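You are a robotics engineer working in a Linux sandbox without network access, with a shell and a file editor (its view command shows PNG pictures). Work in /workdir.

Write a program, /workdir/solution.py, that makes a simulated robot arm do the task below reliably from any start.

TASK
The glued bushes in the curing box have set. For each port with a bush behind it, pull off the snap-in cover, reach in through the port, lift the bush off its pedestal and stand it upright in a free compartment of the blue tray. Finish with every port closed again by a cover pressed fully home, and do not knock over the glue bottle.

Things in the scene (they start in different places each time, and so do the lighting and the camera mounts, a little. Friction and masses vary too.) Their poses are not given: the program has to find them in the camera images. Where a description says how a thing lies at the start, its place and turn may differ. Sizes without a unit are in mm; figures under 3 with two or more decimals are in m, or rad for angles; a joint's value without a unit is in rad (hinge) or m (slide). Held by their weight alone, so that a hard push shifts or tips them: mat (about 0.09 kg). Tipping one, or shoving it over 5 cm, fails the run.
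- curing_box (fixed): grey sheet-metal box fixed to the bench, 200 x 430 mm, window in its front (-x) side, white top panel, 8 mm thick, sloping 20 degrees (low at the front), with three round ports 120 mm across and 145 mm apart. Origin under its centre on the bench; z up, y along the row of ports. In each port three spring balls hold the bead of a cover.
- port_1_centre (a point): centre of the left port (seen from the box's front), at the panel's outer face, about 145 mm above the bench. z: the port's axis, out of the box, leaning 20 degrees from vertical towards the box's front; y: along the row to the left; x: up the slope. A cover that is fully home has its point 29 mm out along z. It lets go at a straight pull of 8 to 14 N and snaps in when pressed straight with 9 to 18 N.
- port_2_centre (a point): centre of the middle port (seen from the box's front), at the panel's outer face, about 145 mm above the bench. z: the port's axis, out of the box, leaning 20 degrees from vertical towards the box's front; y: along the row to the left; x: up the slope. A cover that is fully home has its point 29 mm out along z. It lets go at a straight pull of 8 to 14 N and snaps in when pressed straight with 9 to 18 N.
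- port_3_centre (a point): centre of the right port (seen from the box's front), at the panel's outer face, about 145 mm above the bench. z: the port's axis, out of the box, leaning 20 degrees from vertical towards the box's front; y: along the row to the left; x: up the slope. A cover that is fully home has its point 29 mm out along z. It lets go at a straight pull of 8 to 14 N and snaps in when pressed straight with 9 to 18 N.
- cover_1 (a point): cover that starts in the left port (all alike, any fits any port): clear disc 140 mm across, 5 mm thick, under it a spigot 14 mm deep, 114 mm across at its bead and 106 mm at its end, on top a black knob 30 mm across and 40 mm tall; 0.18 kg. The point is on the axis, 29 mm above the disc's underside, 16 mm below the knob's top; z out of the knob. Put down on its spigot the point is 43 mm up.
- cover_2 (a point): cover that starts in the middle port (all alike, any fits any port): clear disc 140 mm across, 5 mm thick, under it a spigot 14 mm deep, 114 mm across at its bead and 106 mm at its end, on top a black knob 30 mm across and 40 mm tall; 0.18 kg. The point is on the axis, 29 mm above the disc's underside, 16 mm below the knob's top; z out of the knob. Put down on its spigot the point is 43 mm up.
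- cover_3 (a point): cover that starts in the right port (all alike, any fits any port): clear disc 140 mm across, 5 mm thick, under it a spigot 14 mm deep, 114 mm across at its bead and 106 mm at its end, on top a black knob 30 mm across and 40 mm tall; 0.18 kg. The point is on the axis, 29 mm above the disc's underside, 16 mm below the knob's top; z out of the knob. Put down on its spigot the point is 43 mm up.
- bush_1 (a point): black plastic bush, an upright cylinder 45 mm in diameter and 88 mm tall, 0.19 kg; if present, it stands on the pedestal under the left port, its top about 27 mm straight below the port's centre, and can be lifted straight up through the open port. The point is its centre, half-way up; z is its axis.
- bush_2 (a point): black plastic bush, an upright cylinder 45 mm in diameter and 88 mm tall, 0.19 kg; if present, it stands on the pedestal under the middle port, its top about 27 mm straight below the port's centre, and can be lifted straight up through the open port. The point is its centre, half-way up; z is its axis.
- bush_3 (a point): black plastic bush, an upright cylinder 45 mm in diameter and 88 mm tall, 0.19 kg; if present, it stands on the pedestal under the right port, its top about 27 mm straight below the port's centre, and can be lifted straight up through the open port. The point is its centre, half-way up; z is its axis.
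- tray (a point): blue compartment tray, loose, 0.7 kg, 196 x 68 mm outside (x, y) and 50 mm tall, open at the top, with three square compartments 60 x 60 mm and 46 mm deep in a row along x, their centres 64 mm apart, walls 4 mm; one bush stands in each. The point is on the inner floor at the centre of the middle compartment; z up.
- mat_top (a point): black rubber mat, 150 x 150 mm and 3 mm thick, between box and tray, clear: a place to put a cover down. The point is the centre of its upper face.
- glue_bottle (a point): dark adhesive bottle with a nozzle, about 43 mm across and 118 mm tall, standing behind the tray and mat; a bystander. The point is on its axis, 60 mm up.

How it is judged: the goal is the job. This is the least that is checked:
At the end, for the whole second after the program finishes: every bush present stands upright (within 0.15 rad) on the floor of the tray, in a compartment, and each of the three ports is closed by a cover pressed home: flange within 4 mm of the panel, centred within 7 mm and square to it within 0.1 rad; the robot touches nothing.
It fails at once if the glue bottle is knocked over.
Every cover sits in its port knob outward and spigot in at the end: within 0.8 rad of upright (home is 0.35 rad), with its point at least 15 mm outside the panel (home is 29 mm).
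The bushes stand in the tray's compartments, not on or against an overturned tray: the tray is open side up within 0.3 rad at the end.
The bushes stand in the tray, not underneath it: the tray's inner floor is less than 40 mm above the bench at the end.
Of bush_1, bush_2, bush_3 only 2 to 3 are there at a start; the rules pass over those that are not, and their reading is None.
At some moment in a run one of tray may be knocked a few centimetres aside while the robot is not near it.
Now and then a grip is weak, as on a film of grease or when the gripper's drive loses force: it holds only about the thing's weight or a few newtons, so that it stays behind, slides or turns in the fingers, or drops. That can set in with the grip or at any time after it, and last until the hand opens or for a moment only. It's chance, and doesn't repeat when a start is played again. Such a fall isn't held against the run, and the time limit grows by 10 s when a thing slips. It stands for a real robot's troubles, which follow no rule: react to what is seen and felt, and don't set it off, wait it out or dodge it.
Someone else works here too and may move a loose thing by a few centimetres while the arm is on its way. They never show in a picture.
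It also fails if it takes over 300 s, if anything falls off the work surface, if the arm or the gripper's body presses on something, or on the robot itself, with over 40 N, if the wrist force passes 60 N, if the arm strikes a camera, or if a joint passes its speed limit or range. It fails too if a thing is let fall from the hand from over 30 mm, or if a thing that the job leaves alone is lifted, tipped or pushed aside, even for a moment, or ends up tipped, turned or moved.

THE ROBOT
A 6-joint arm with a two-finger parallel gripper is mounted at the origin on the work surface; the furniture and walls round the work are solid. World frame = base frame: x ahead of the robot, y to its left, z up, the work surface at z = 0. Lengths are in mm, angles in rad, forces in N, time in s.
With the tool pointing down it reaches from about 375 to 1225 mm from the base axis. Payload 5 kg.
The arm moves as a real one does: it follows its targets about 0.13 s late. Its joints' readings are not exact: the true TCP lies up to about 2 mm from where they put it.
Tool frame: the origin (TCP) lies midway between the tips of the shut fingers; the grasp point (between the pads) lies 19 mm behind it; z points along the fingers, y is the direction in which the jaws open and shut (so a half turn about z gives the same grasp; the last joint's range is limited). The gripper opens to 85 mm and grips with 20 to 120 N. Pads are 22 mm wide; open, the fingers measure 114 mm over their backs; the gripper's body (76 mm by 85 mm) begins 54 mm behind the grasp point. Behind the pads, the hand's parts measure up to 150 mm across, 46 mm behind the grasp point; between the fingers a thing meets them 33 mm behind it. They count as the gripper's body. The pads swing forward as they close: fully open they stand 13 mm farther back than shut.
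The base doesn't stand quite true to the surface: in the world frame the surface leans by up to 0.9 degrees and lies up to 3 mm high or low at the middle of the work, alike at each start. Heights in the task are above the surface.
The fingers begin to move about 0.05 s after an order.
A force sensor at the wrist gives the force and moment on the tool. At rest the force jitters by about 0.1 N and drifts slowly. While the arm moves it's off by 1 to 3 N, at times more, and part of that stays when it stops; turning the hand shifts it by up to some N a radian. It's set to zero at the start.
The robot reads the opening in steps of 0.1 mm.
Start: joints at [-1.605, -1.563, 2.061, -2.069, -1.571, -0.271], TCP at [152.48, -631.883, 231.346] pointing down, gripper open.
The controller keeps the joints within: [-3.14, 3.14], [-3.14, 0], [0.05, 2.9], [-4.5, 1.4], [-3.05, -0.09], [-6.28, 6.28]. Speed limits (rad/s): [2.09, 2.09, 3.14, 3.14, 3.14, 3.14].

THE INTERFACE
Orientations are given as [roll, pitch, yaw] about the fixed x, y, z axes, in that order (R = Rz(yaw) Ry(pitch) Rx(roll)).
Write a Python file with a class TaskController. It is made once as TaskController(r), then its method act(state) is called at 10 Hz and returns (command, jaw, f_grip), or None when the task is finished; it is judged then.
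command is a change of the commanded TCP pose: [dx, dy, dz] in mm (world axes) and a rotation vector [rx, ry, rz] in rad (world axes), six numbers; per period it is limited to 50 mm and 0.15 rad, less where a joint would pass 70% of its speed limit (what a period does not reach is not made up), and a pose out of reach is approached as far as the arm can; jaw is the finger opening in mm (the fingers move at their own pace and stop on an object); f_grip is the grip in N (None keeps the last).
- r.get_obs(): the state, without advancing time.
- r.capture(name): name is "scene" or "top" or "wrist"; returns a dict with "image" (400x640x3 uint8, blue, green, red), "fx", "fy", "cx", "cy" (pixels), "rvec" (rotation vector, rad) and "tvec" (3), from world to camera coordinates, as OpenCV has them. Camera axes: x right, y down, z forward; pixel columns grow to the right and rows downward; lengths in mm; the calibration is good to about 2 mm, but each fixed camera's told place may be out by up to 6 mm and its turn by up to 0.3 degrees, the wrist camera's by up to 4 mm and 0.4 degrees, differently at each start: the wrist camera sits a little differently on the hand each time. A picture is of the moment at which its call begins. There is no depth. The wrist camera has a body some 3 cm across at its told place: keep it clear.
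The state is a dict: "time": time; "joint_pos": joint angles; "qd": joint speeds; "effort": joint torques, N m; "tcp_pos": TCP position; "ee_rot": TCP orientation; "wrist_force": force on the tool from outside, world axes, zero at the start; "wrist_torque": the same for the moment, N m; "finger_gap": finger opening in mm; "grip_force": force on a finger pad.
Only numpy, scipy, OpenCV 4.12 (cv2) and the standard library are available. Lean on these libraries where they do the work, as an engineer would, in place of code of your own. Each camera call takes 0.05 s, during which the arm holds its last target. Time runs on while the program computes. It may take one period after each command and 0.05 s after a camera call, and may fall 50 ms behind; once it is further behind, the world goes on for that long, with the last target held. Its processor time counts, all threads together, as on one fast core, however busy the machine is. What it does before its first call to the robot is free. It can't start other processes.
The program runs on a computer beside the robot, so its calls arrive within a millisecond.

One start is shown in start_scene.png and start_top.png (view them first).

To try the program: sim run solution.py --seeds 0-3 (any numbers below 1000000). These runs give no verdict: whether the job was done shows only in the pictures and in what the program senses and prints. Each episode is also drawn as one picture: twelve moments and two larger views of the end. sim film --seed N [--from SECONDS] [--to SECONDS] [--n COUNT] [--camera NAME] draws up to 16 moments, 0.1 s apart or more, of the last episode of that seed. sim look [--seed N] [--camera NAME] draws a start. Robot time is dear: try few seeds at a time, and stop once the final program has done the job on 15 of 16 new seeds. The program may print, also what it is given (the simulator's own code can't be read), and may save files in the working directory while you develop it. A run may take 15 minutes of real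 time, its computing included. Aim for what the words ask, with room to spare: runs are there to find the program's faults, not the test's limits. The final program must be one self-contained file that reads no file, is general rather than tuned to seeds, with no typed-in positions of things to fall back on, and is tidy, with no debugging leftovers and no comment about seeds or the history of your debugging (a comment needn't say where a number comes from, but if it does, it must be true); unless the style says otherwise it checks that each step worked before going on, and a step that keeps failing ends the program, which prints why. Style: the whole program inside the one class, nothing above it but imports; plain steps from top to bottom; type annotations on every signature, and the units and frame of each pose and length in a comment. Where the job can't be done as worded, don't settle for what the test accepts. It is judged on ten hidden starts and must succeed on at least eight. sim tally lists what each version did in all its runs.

```bash
cd /workdir; ls -la; sim --help; nproc; python3 -V
```

View /workdir/start_scene.png

View /workdir/start_top.png

```text
total 848
drwxr-xr-x  3 agent agent   4096 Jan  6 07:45 .
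drwxr-xr-x 23 root  root    4096 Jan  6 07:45 ..
drwxr-xr-x  2 agent agent   4096 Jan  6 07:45 pics
-rw-r--r--  1 agent agent 446043 Jan  1  1970 start_scene.png
-rw-r--r--  1 agent agent 408078 Jan  1  1970 start_top.png
usage: sim [-h] {run,look,film,tally} ...

positional arguments:
  {run,look,film,tally}

options:
  -h, --help            show this help message and exit
4
Python 3.13.15
```

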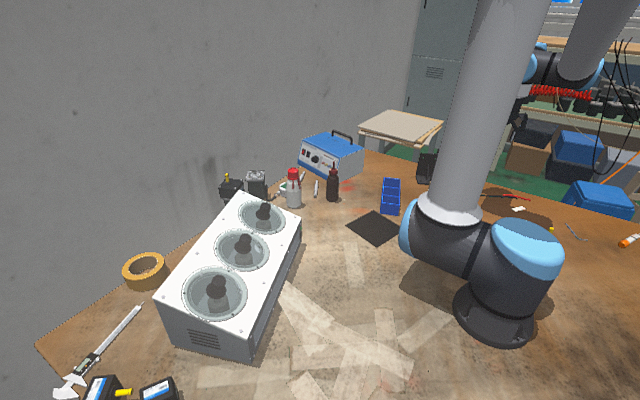

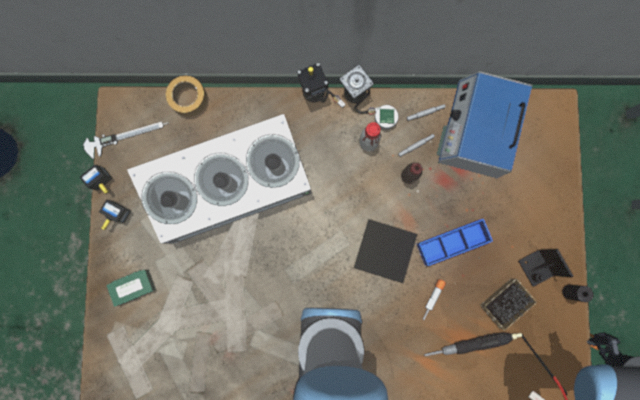

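```bash
cd /workdir; for c in run look film tally; do sim $c --help; done; ls pics; for s in 1 2 3; do sim look --seed $s --camera top; done; sim look --seed 1 --camera wrist;  sim look --seed 1; python3 -c "import matplotlib, PIL"
```

```text
usage: sim run [-h] [--seeds SEEDS] [--film] program

positional arguments:
  program

options:
  -h, --help     show this help message and exit
  --seeds SEEDS
  --film
usage: sim look [-h] [--seed SEED] [--camera CAMERA]

options:
  -h, --help       show this help message and exit
  --seed SEED
  --camera CAMERA
usage: sim film [-h] [--seed SEED] [--from START] [--to STOP] [--n N]
                [--camera CAMERA]

options:
  -h, --help       show this help message and exit
  --seed SEED
  --from START
  --to STOP
  --n N
  --camera CAMERA
usage: sim tally [-h] [program]

positional arguments:
  program

options:
  -h, --help  show this help message and exit
picture: /workdir/pics/look_1.png
picture: /workdir/pics/look_2.png
picture: /workdir/pics/look_3.png
picture: /workdir/pics/look_4.png
picture: /workdir/pics/look_5.png
Traceback (most recent call last):
  File "<string>", line 1, in <module>
    import matplotlib, PIL
ModuleNotFoundError: No module named 'matplotlib'
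```

View /workdir/pics/look_1.png

View /workdir/pics/look_2.png

View /workdir/pics/look_3.png

View /workdir/pics/look_4.png

View /workdir/pics/look_5.png

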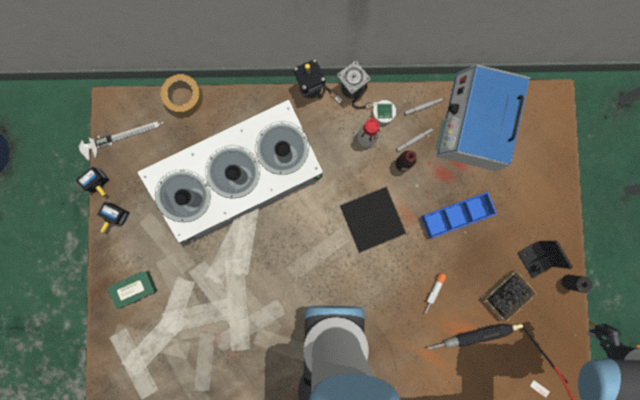

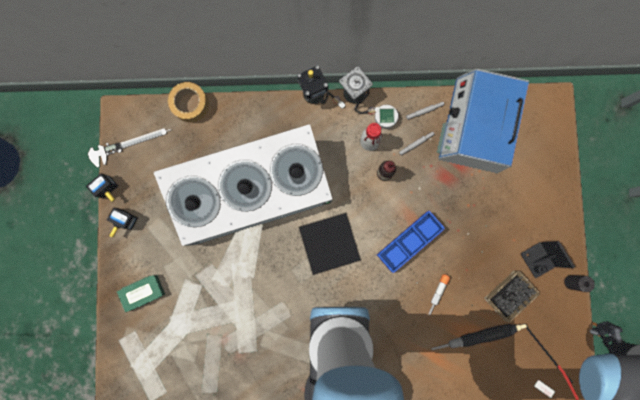

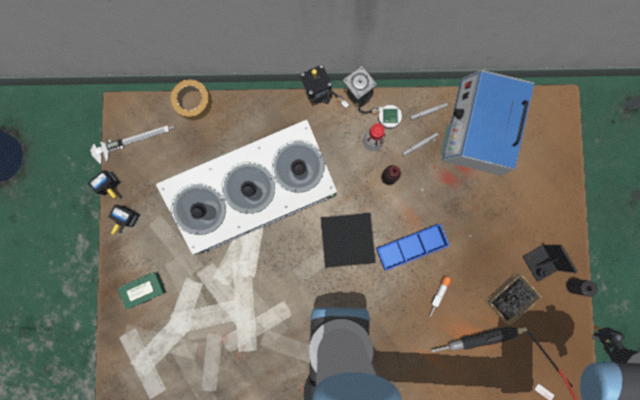

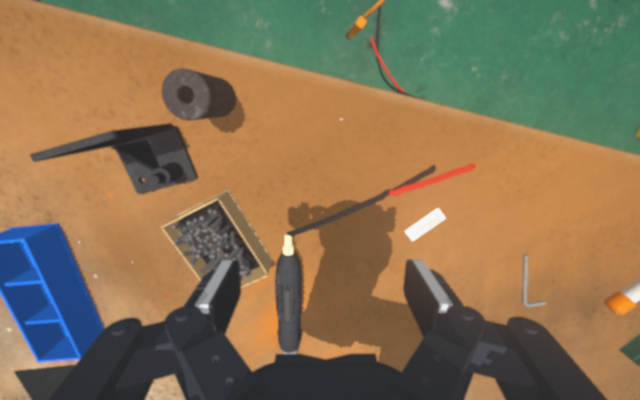

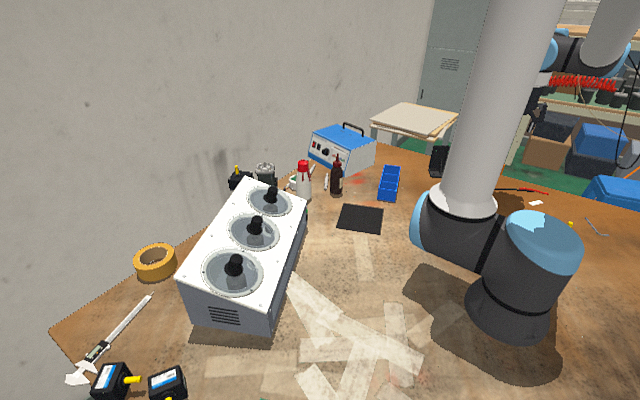

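```bash
cd /workdir; mkdir -p d; cat > probe0.py <<'E'
import numpy as np, cv2, pickle, time
from scipy.spatial.transform import Rotation as R
class TaskController:
    def __init__(s,r): s.r=r
    def act(s,st):
        np.set_printoptions(precision=3,suppress=True)
        print(st)
        out={}
        for n in ('top','scene','wrist'):
            c=s.r.capture(n); out[n]=c
            Rm=cv2.Rodrigues(np.array(c['rvec'],float))[0]; p=-Rm.T@np.array(c['tvec'])
            print(n,c['fx'],c['fy'],c['cx'],c['cy'],p,'\n',Rm.T)
            if n=='wrist':
                T=R.from_euler('xyz',st['ee_rot']).as_matrix()
                print(T,T.T@(p-st['tcp_pos']),T.T@Rm.T)
        pickle.dump(out,open('/workdir/d/p0_%d.pkl'%time.time_ns(),'wb'))
        return None
E
sim run probe0.py --seeds 0-1; ls d pics
```

```text
seed 0: ran (1.45 s)
  peaks (forces smoothed over 0.04 s; joint_speed as a share of its limit): {'wrist_N': 0.03, 'joint_speed': 0.0}
  printed:
    {'time': 0.0, 'joint_pos': array([-1.605, -1.563,  2.061, -2.069, -1.571, -0.271]), 'qd': array([ 0.001, -0.   , -0.001, -0.001, -0.   , -0.   ]), 'effort': array([  0.422, -43.016, -41.227,  -4.113,   0.013,   0.009]), 'tcp_pos': array([ 152.479, -631.88 ,  231.344]), 'ee_rot': array([ 3.142, -0.   , -1.334]), 'wrist_force': array([0., 0., 0.]), 'wrist_torque': array([-0.   , -0.001,  0.001]), 'grip_force': 0.0, 'finger_gap': 85.34400000000001}
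    top 488.6922251336749 488.6922251336749 327.12663262000575 200.9483929194982 [ 430.449   40.737 1428.936] 
     [[ 0.003 -0.995  0.1  ]
     [-1.    -0.004 -0.01 ]
     [ 0.011 -0.1   -0.995]]
    scene 324.2787447720802 324.2787447720802 315.28286773078963 203.8499987802005 [ 80.084 682.038 693.022] 
     [[-0.842 -0.3    0.448]
     [-0.539  0.49  -0.685]
     [-0.014 -0.818 -0.575]]
    wrist 285.56455478124167 285.56455478124167 317.3328921245058 201.28071960162288 [ 176.475 -709.697  375.854] 
     [[-0.972 -0.224 -0.073]
     [-0.235  0.922  0.308]
     [-0.002  0.316 -0.949]]
    [[ 0.235 -0.972 -0.   ]
     [-0.972 -0.235 -0.   ]
     [ 0.     0.    -1.   ]] [  81.288   -5.067 -144.502] [[ 0.001 -0.949 -0.316]
     [ 1.     0.001 -0.002]
     [ 0.002 -0.316  0.949]]
seed 1: ran (1.45 s)
  peaks (forces smoothed over 0.04 s; joint_speed as a share of its limit): {'wrist_N': 0.03, 'joint_speed': 0.0}
  printed:
    {'time': 0.0, 'joint_pos': array([-1.605, -1.563,  2.061, -2.069, -1.571, -0.271]), 'qd': array([-0.   ,  0.   , -0.001, -0.   ,  0.002,  0.001]), 'effort': array([  0.427, -43.047, -41.216,  -4.109,   0.039,   0.022]), 'tcp_pos': array([ 152.48 , -631.883,  231.345]), 'ee_rot': array([ 3.142, -0.   , -1.334]), 'wrist_force': array([0., 0., 0.]), 'wrist_torque': array([0.013, 0.009, 0.005]), 'grip_force': 0.0, 'finger_gap': 85.34400000000001}
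    top 488.6922251336749 488.6922251336749 327.12663262000575 200.9483929194982 [ 430.212   30.008 1424.546] 
     [[-0.019 -0.997  0.076]
     [-1.     0.018 -0.015]
     [ 0.014 -0.076 -0.997]]
    scene 324.2787447720802 324.2787447720802 315.28286773078963 203.8499987802005 [ 96.262 700.445 695.485] 
     [[-0.815 -0.337  0.472]
     [-0.58   0.469 -0.666]
     [ 0.003 -0.816 -0.578]]
    wrist 285.56455478124167 285.56455478124167 317.3328921245058 201.28071960162288 [ 176.467 -709.698  375.854] 
     [[-0.972 -0.224 -0.073]
     [-0.235  0.922  0.308]
     [-0.002  0.316 -0.949]]
    [[ 0.235 -0.972 -0.   ]
     [-0.972 -0.235 -0.   ]
     [ 0.     0.    -1.   ]] [  81.285   -5.059 -144.501] [[ 0.001 -0.949 -0.316]
     [ 1.     0.001 -0.002]
     [ 0.002 -0.316  0.949]]
2 run
d:
p0_1799221667256669527.pkl
p0_1799221671720222090.pkl

pics:
look_1.png
look_2.png
look_3.png
look_4.png
look_5.png
```

```bash
cd /workdir; cat > a0.py <<'E'
import pickle,glob,cv2,numpy as np
rows=[]
for f in sorted(glob.glob('d/p0*')):
    d=pickle.load(open(f,'rb'))
    a=cv2.resize(d['top']['image'][90:290,110:510],None,fx=3,fy=3,interpolation=cv2.INTER_CUBIC)
    b=cv2.resize(d['scene']['image'][160:360,130:330],None,fx=3,fy=3,interpolation=cv2.INTER_CUBIC)
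    rows.append(np.hstack([a,b]))
    c=d['top'];Rm=cv2.Rodrigues(np.array(c['rvec'],float))[0]; p=-Rm.T@np.array(c['tvec'])
    def bp(u,v,z):
        r=Rm.T@np.array([(u-c['cx'])/c['fx'],(v-c['cy'])/c['fy'],1]); return (p+r*(z-p[2])/r[2]).round()
    if len(rows)==1:
        print([bp(*q) for q in [(129,169,181),(284,115,181),(311,190,109),(160,241,109),(222,180,145),(386,250,3),(455,242,50),(413,172,80)]])
cv2.imwrite('pics/a.png',np.vstack(rows))
E
python3 a0.py
```

View /workdir/pics/a.png

```text
[array([616., 515., 181.]), array([750., 118., 181.]), array([561.,  53., 109.]), array([431., 458., 109.]), array([588., 285., 145.]), array([ 393., -160.,    3.]), array([ 412., -349.,   50.]), array([ 609., -231.,   80.])]
```

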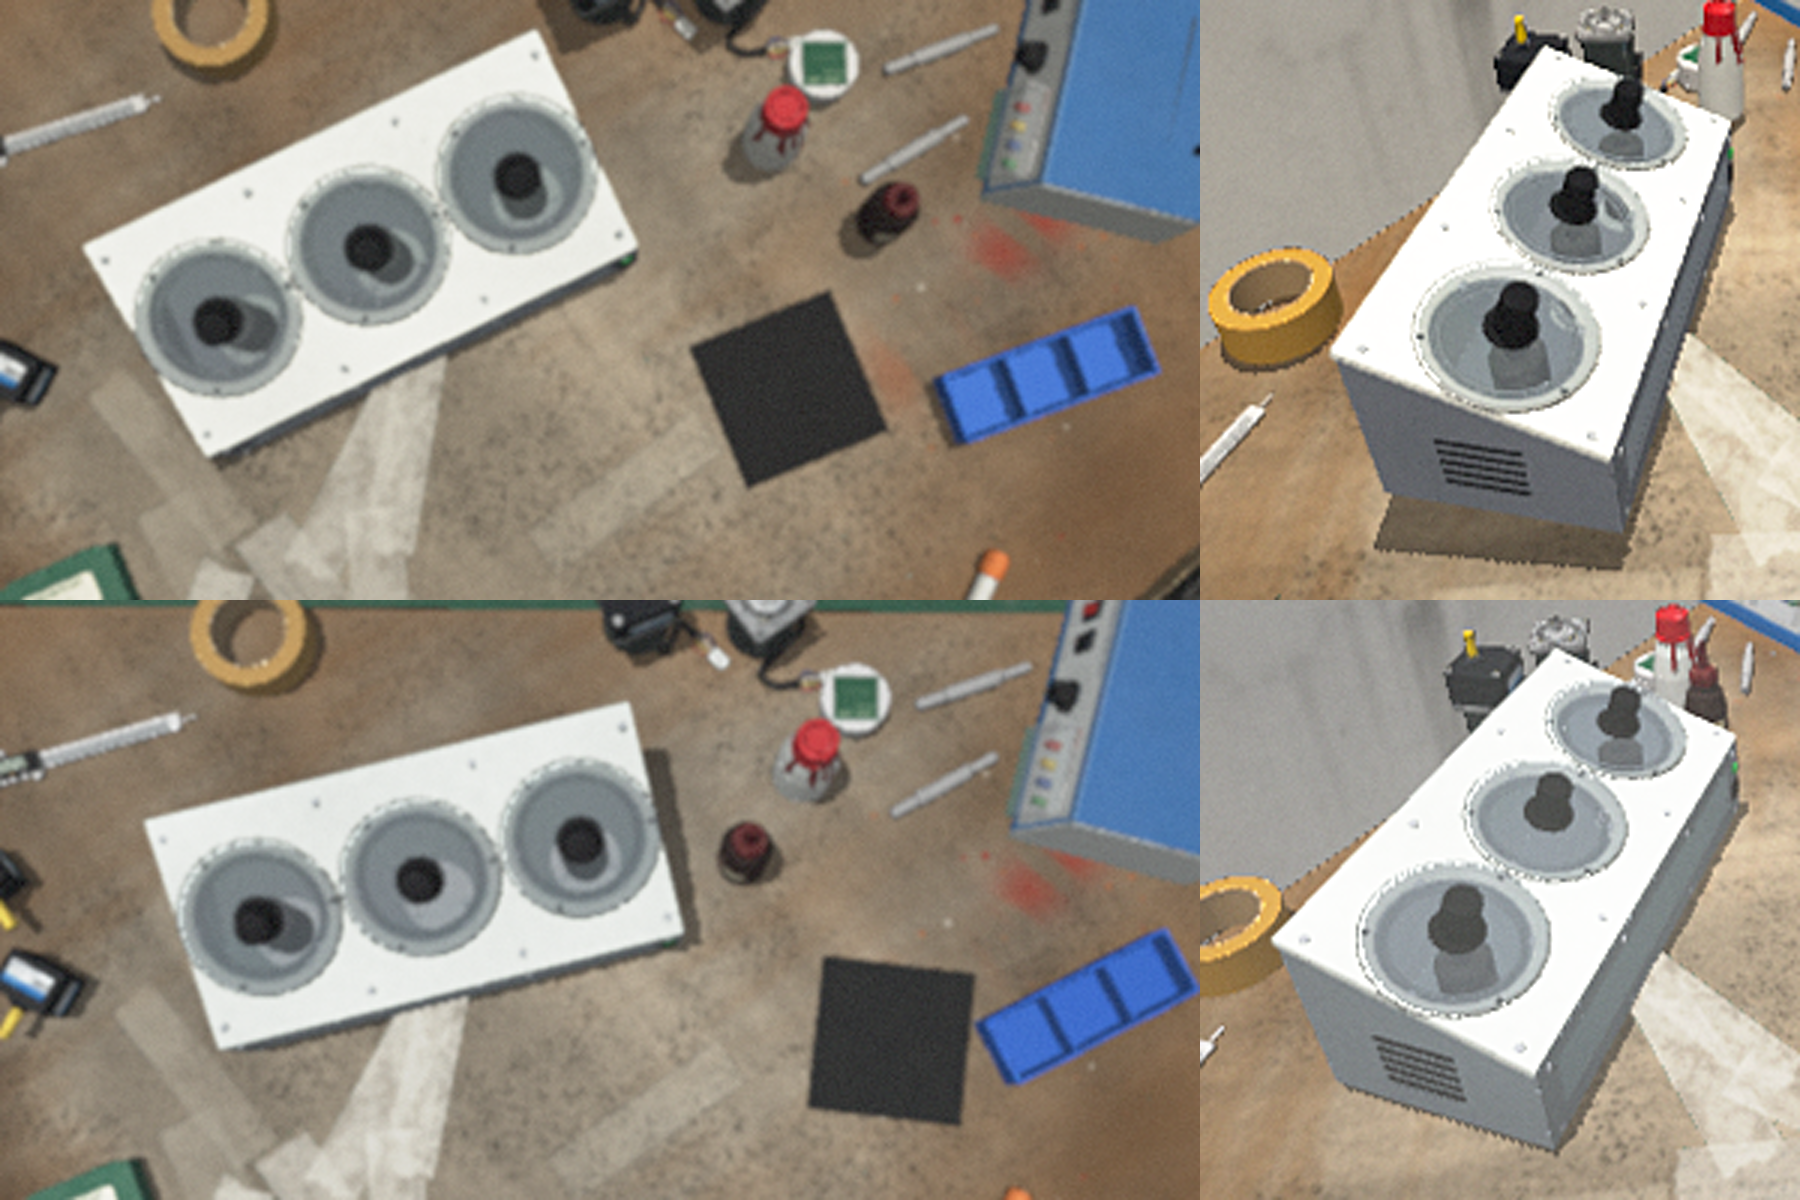

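```bash
cd /workdir; cat > probe1.py <<'E'
import numpy as np, cv2, pickle, time
from scipy.spatial.transform import Rotation as R
np.set_printoptions(precision=2,suppress=True,linewidth=200)
DOWN=R.from_euler('x',np.pi)
class TaskController:
    def __init__(s,r):
        s.r=r; s.g=s.run(); s.jaw=85; s.f=40; s.shots=[]; s.log=[]
        st=r.get_obs(); s.p=np.array(st['tcp_pos']); s.q=R.from_euler('xyz',st['ee_rot'])
    def act(s,st):
        s.st=st; s.log.append((st,s.p.copy(),s.q.as_rotvec()))
        try: return next(s.g)
        except StopIteration:
            pickle.dump((s.shots,s.log),open('/workdir/d/p1_%d.pkl'%time.time_ns(),'wb'))
    def step(s,p,q):
        c=np.r_[p-s.p,(q*s.q.inv()).as_rotvec()]; s.p=np.array(p,float); s.q=q
        return c,s.jaw,s.f
    def move(s,p,q,v=250,w=0.7,settle=5):
        p0,q0=s.p.copy(),s.q; rv=(q*q0.inv()).as_rotvec(); p=np.array(p,float)
        n=int(max(np.linalg.norm(p-p0)/v,np.linalg.norm(rv)/w)*15)+3
        for i in range(1,n+1):
            t=i/n; t=t*t*(3-2*t)
            yield s.step(p0+(p-p0)*t,R.from_rotvec(rv*t)*q0)
        for i in range(settle): yield s.step(p,q)
        print(round(s.st['time'],1),p,s.st['tcp_pos']-p,(R.from_euler('xyz',s.st['ee_rot'])*q.inv()).as_rotvec()*1000,s.st['joint_pos'],s.st['wrist_force'])
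    def shot(s,tag,n='wrist'):
        st=s.r.get_obs(); c=s.r.capture(n); c['st']=st; c['tag']=tag; s.shots.append(c); return c
    def bp(s,c,uv,z):
        Rm=cv2.Rodrigues(np.array(c['rvec'],float))[0]; p=-Rm.T@np.array(c['tvec'])
        r=np.c_[(uv[:,0]-c['cx'])/c['fx'],(uv[:,1]-c['cy'])/c['fy'],np.ones(len(uv))]@Rm
        return p+r*((z-p[2])/r[:,2])[:,None]
    def run(s):
        c=s.shot('top','top'); s.shot('scene','scene'); s.shot('start')
        hsv=cv2.cvtColor(c['image'],cv2.COLOR_BGR2HSV)
        m=((hsv[...,1]<30)&(hsv[...,2]>205)).astype(np.uint8)
        cs=max(cv2.findContours(cv2.morphologyEx(m,cv2.MORPH_CLOSE,np.ones((5,5))),cv2.RETR_EXTERNAL,cv2.CHAIN_APPROX_NONE)[0],key=cv2.contourArea)
        (x,y),(a,b),an=cv2.minAreaRect(s.bp(c,cs[:,0].astype(float),145)[:,:2].astype(np.float32))
        yaw=np.radians(an if a<b else an+90); yaw=(yaw+np.pi/2)%np.pi-np.pi/2
        print(x,y,a,b,yaw)
        B=R.from_euler('z',yaw); P=B*R.from_euler('y',-20,degrees=True); C=np.array([x,y,145.])
        yield from s.move([400,-400,300],R.from_euler('z',-1.1)*DOWN)
        yield from s.move([380,-330,200],R.from_euler('z',-1.1)*DOWN); s.shot('tray')
        yield from s.move([400,-140,150],R.from_euler('z',-.4)*DOWN); s.shot('mat'); s.shot('top','top')
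        yield from s.move([420,-100,330],R.from_euler('z',-.4)*DOWN)
        yield from s.move(C+P.apply([0,0,190]),P*DOWN); s.shot('far')
        yield from s.move(C+[0,0,190],B*DOWN); s.shot('farv')
        for k,a in ((1,1.2),(-1,-1.2)):
            yield from s.move(C+[0,0,160],B*R.from_euler('z',a)*DOWN); s.shot('rot')
        for k in (1,0,-1):
            yield from s.move(C+P.apply([0,145*k,90]),P*DOWN); s.shot('port')
        s.shot('top','top');s.shot('scene','scene')
        s.jaw=30
        yield from s.move(C+P.apply([0,-145,90]),P*DOWN,settle=10); s.shot('port')
        s.jaw=0
        yield from s.move(C+P.apply([0,-145,90]),P*DOWN,settle=10); s.shot('port')
E
sim run probe1.py --seeds 0; cat > mont.py <<'E'
import pickle,glob,cv2,numpy as np,sys
def mont(ims,f='pics/a.png',n=3):
    ims=list(ims)
    while len(ims)%n: ims.append(ims[0]*0)
    cv2.imwrite(f,np.vstack([np.hstack(ims[i:i+n]) for i in range(0,len(ims),n)]))
if __name__=='__main__':
    sh,log=pickle.load(open(sorted(glob.glob('d/p1*'))[-1],'rb'))
    mont([c['image'] for c in sh[2:]])
E
python3 mont.py
```

View /workdir/pics/a.png

```text
seed 0: ran (33.45 s)
  peaks (forces smoothed over 0.04 s; joint_speed as a share of its limit): {'wrist_N': 0.84, 'joint_speed': 0.41}
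  printed:
    465.2181396484375 199.78292846679688 512.838623046875 438.9212646484375 -1.3200901034898767
    3.0 [ 400. -400.  300.] [ 0. -0.  0.] [-0. -0.  0.] [-1.1  -1.77  2.11 -1.91 -1.57  0.  ] [-0.35  0.05 -0.22]
    4.5 [ 380. -330.  200.] [ 0. -0.  0.] [-0.  0. -0.] [-1.07 -1.8   2.33 -2.1  -1.57  0.03] [-0.24  0.22 -0.06]
    6.8 [ 400. -140.  150.] [-0.  0. -0.] [ 0.    0.   -0.01] [-0.76 -1.92  2.51 -2.16 -1.57 -0.36] [-1.12 -0.17  0.21]
    8.8 [ 420. -100.  330.] [ 0. -0. -0.] [-0.01 -0.    0.  ] [-0.65 -2.06  2.24 -1.75 -1.57 -0.25] [-1.   -0.26 -0.07]
    11.7 [449.1  262.74 323.54] [-0.  0. -0.] [-0.01  0.01  0.01] [ 0.38 -1.79  2.11 -1.84 -1.92  1.71] [-0.16 -0.08 -0.67]
    13.2 [465.22 199.78 335.  ] [ 0.   -0.01  0.  ] [-0.02 -0.   -0.02] [ 0.05 -1.9   2.14 -1.81 -1.57  1.37] [-0.03 -0.02  0.12]
    16.6 [465.22 199.78 305.  ] [ 0. -0.  0.] [-0.   -0.01 -0.01] [ 0.05 -1.89  2.19 -1.87 -1.57  0.17] [-1.33 -0.53  0.25]
    22.6 [465.22 199.78 305.  ] [-0. -0. -0.] [-0.    0.01  0.  ] [ 0.05 -1.89  2.19 -1.87 -1.57  2.57] [ 0.75 -0.78 -0.2 ]
    26.0 [598.05 265.58 229.57] [-0.  0. -0.] [-0.    0.   -0.01] [ 0.3  -1.5   2.03 -2.08 -1.92  1.63] [-0.01 -0.01 -0.25]
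    27.6 [457.58 229.6  229.57] [-0. -0.  0.] [-0. -0. -0.] [ 0.32 -1.74  2.25 -2.06 -1.92  1.64] [ 0.14 -0.04 -0.39]
    29.3 [317.11 193.63 229.57] [ 0. -0.  0.] [-0.   -0.01 -0.01] [ 0.34 -2.03  2.43 -1.94 -1.92  1.67] [ 0.11 -0.05 -0.57]
    30.8 [317.11 193.63 229.57] [ 0. -0.  0.] [ 0. -0. -0.] [ 0.34 -2.03  2.43 -1.94 -1.92  1.67] [-0.06 -0.07 -0.37]
    32.1 [317.11 193.63 229.57] [0. 0. 0.] [-0. -0. -0.] [ 0.34 -2.03  2.43 -1.94 -1.92  1.67] [ 0.05 -0.16 -0.5 ]
seed 0 drawn, picture: /workdir/pics/film_3_0.png
1 run
```

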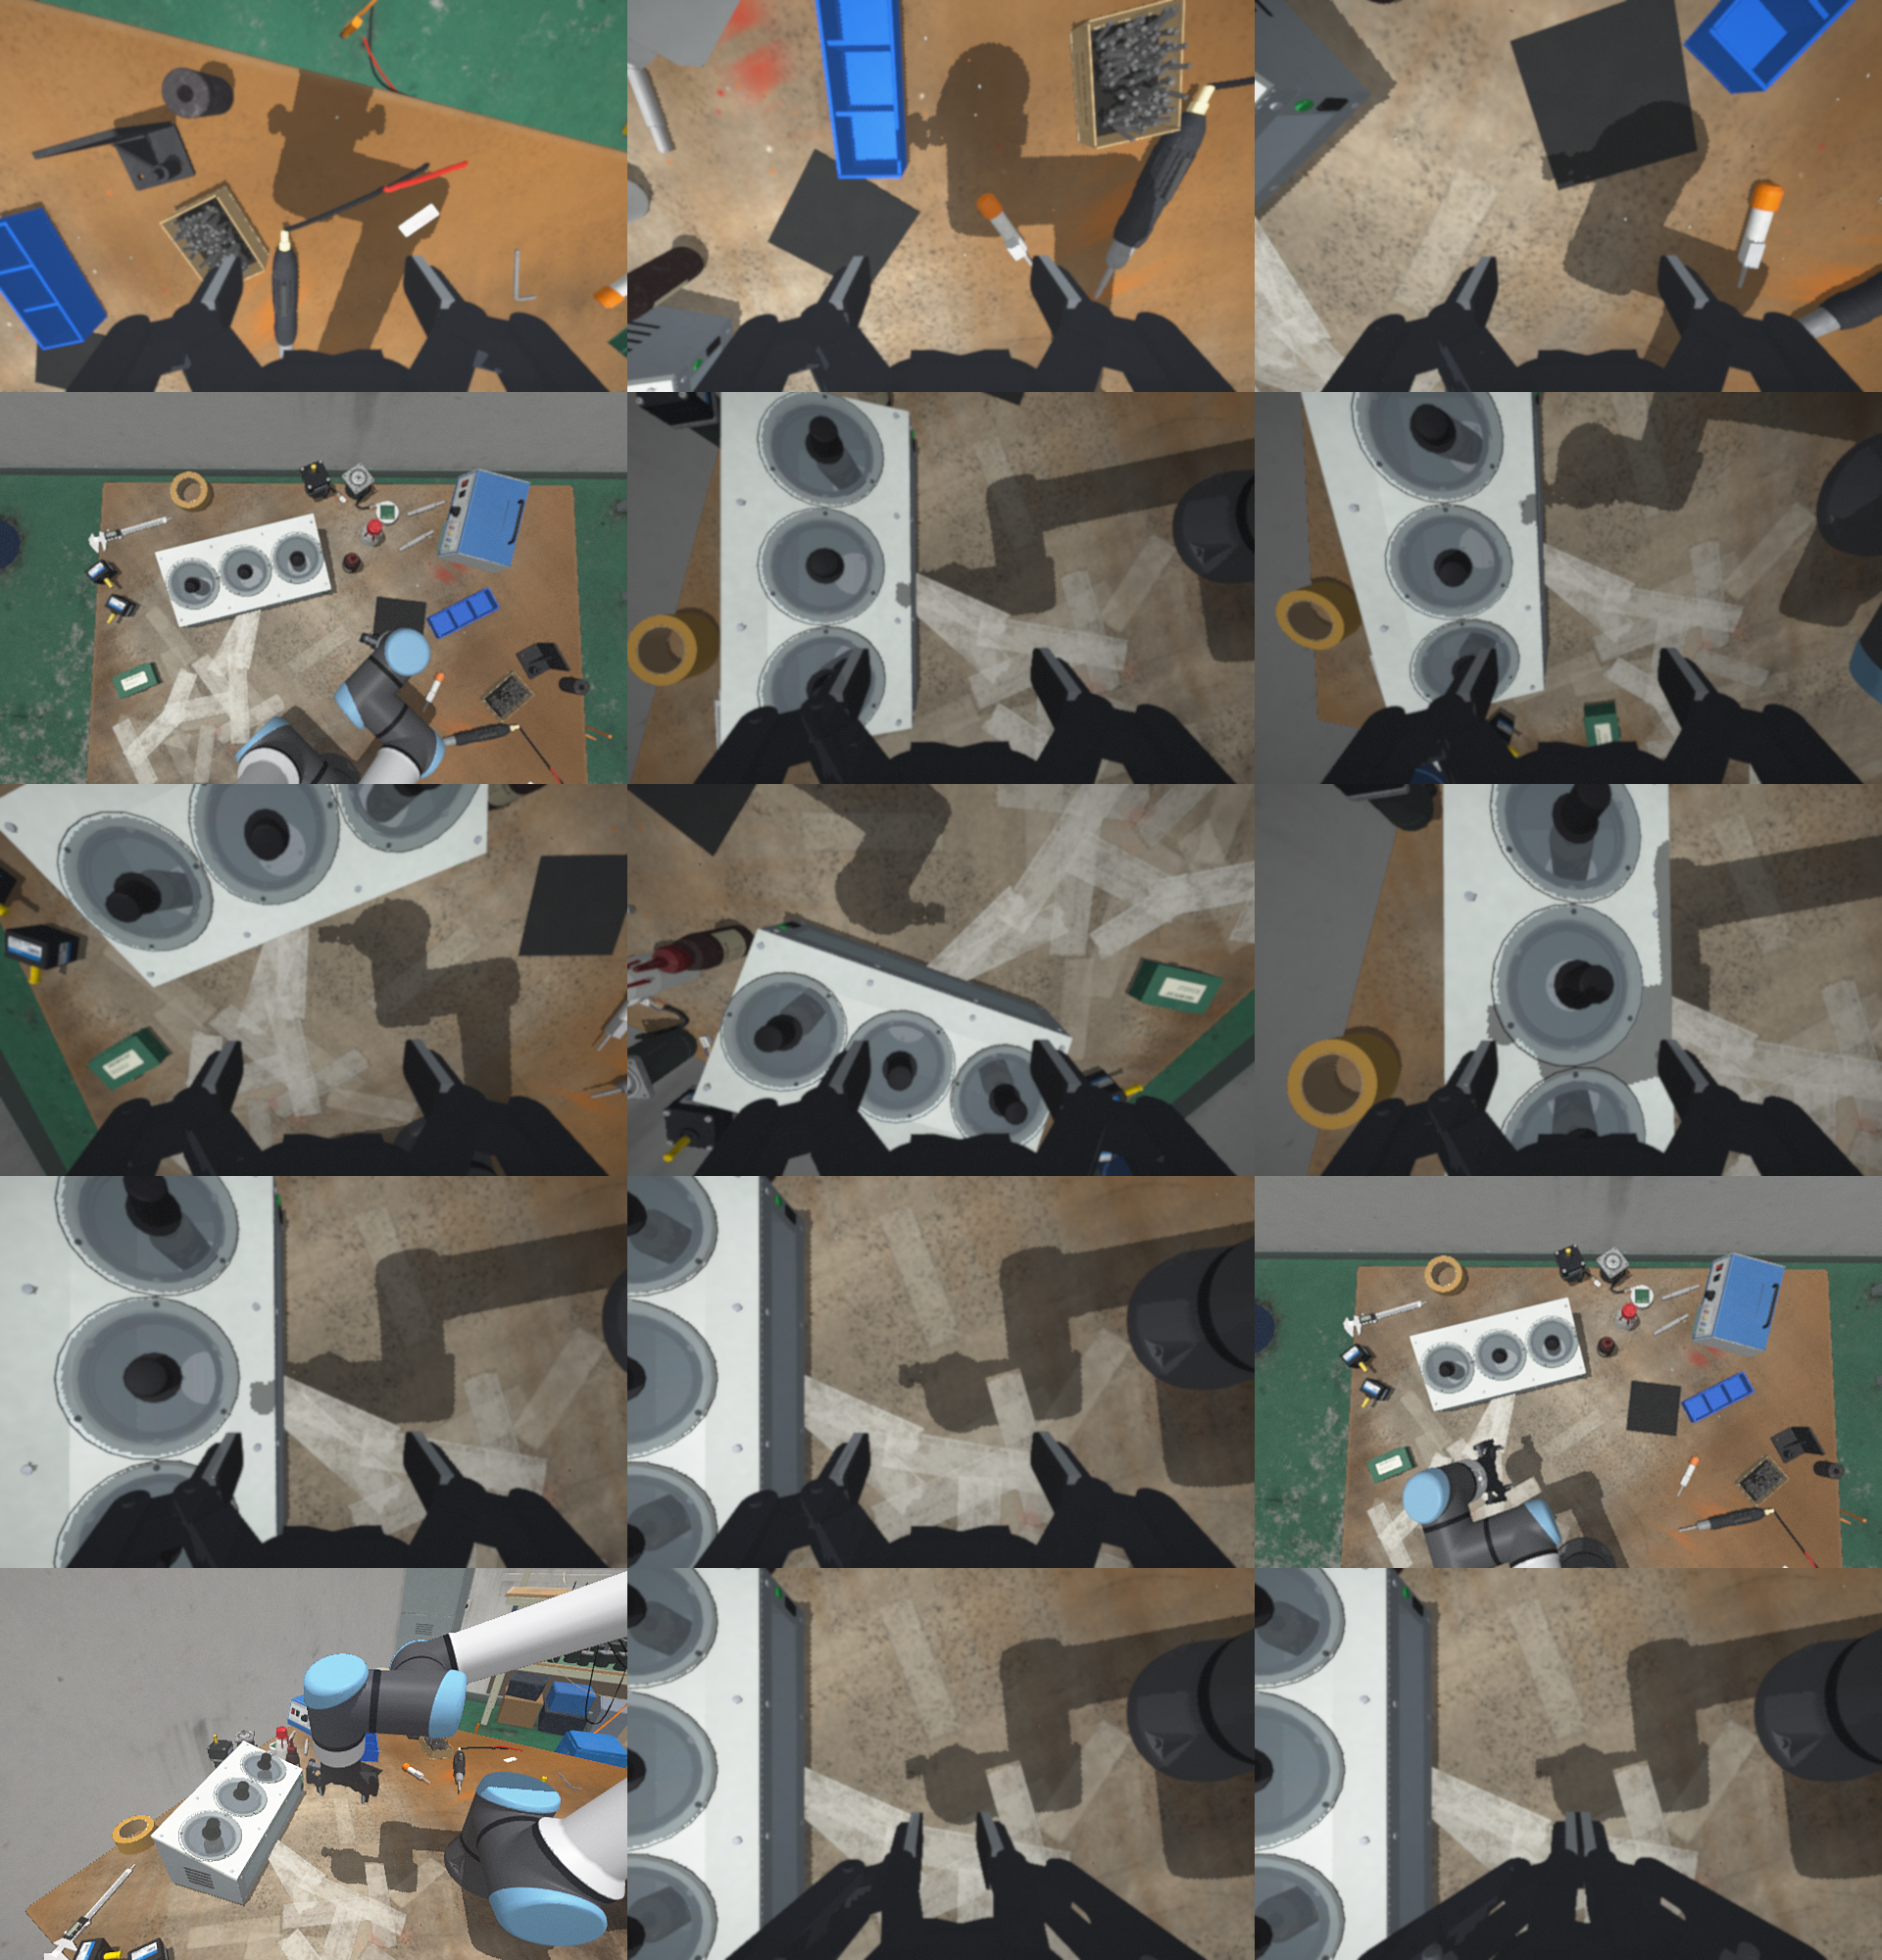

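```bash
cd /workdir; cat > a1.py <<'E'
from mont import *
sh,log=pickle.load(open(sorted(glob.glob('d/p1*'))[-1],'rb'))
print([(i,c['tag']) for i,c in enumerate(sh)])
z=lambda i,x,y:cv2.resize(sh[i]['image'][y:y+220,x:x+300],None,fx=3,fy=3,interpolation=cv2.INTER_CUBIC)
mont([z(11,20,0),z(11,20,100),z(10,160,0),z(9,50,130),z(3,140,0),z(16,170,180)],n=2)
E
python3 a1.py
```

View /workdir/pics/a.png

```text
[(0, 'top'), (1, 'scene'), (2, 'start'), (3, 'tray'), (4, 'mat'), (5, 'top'), (6, 'far'), (7, 'farv'), (8, 'rot'), (9, 'rot'), (10, 'port'), (11, 'port'), (12, 'port'), (13, 'top'), (14, 'scene'), (15, 'port'), (16, 'port')]
```

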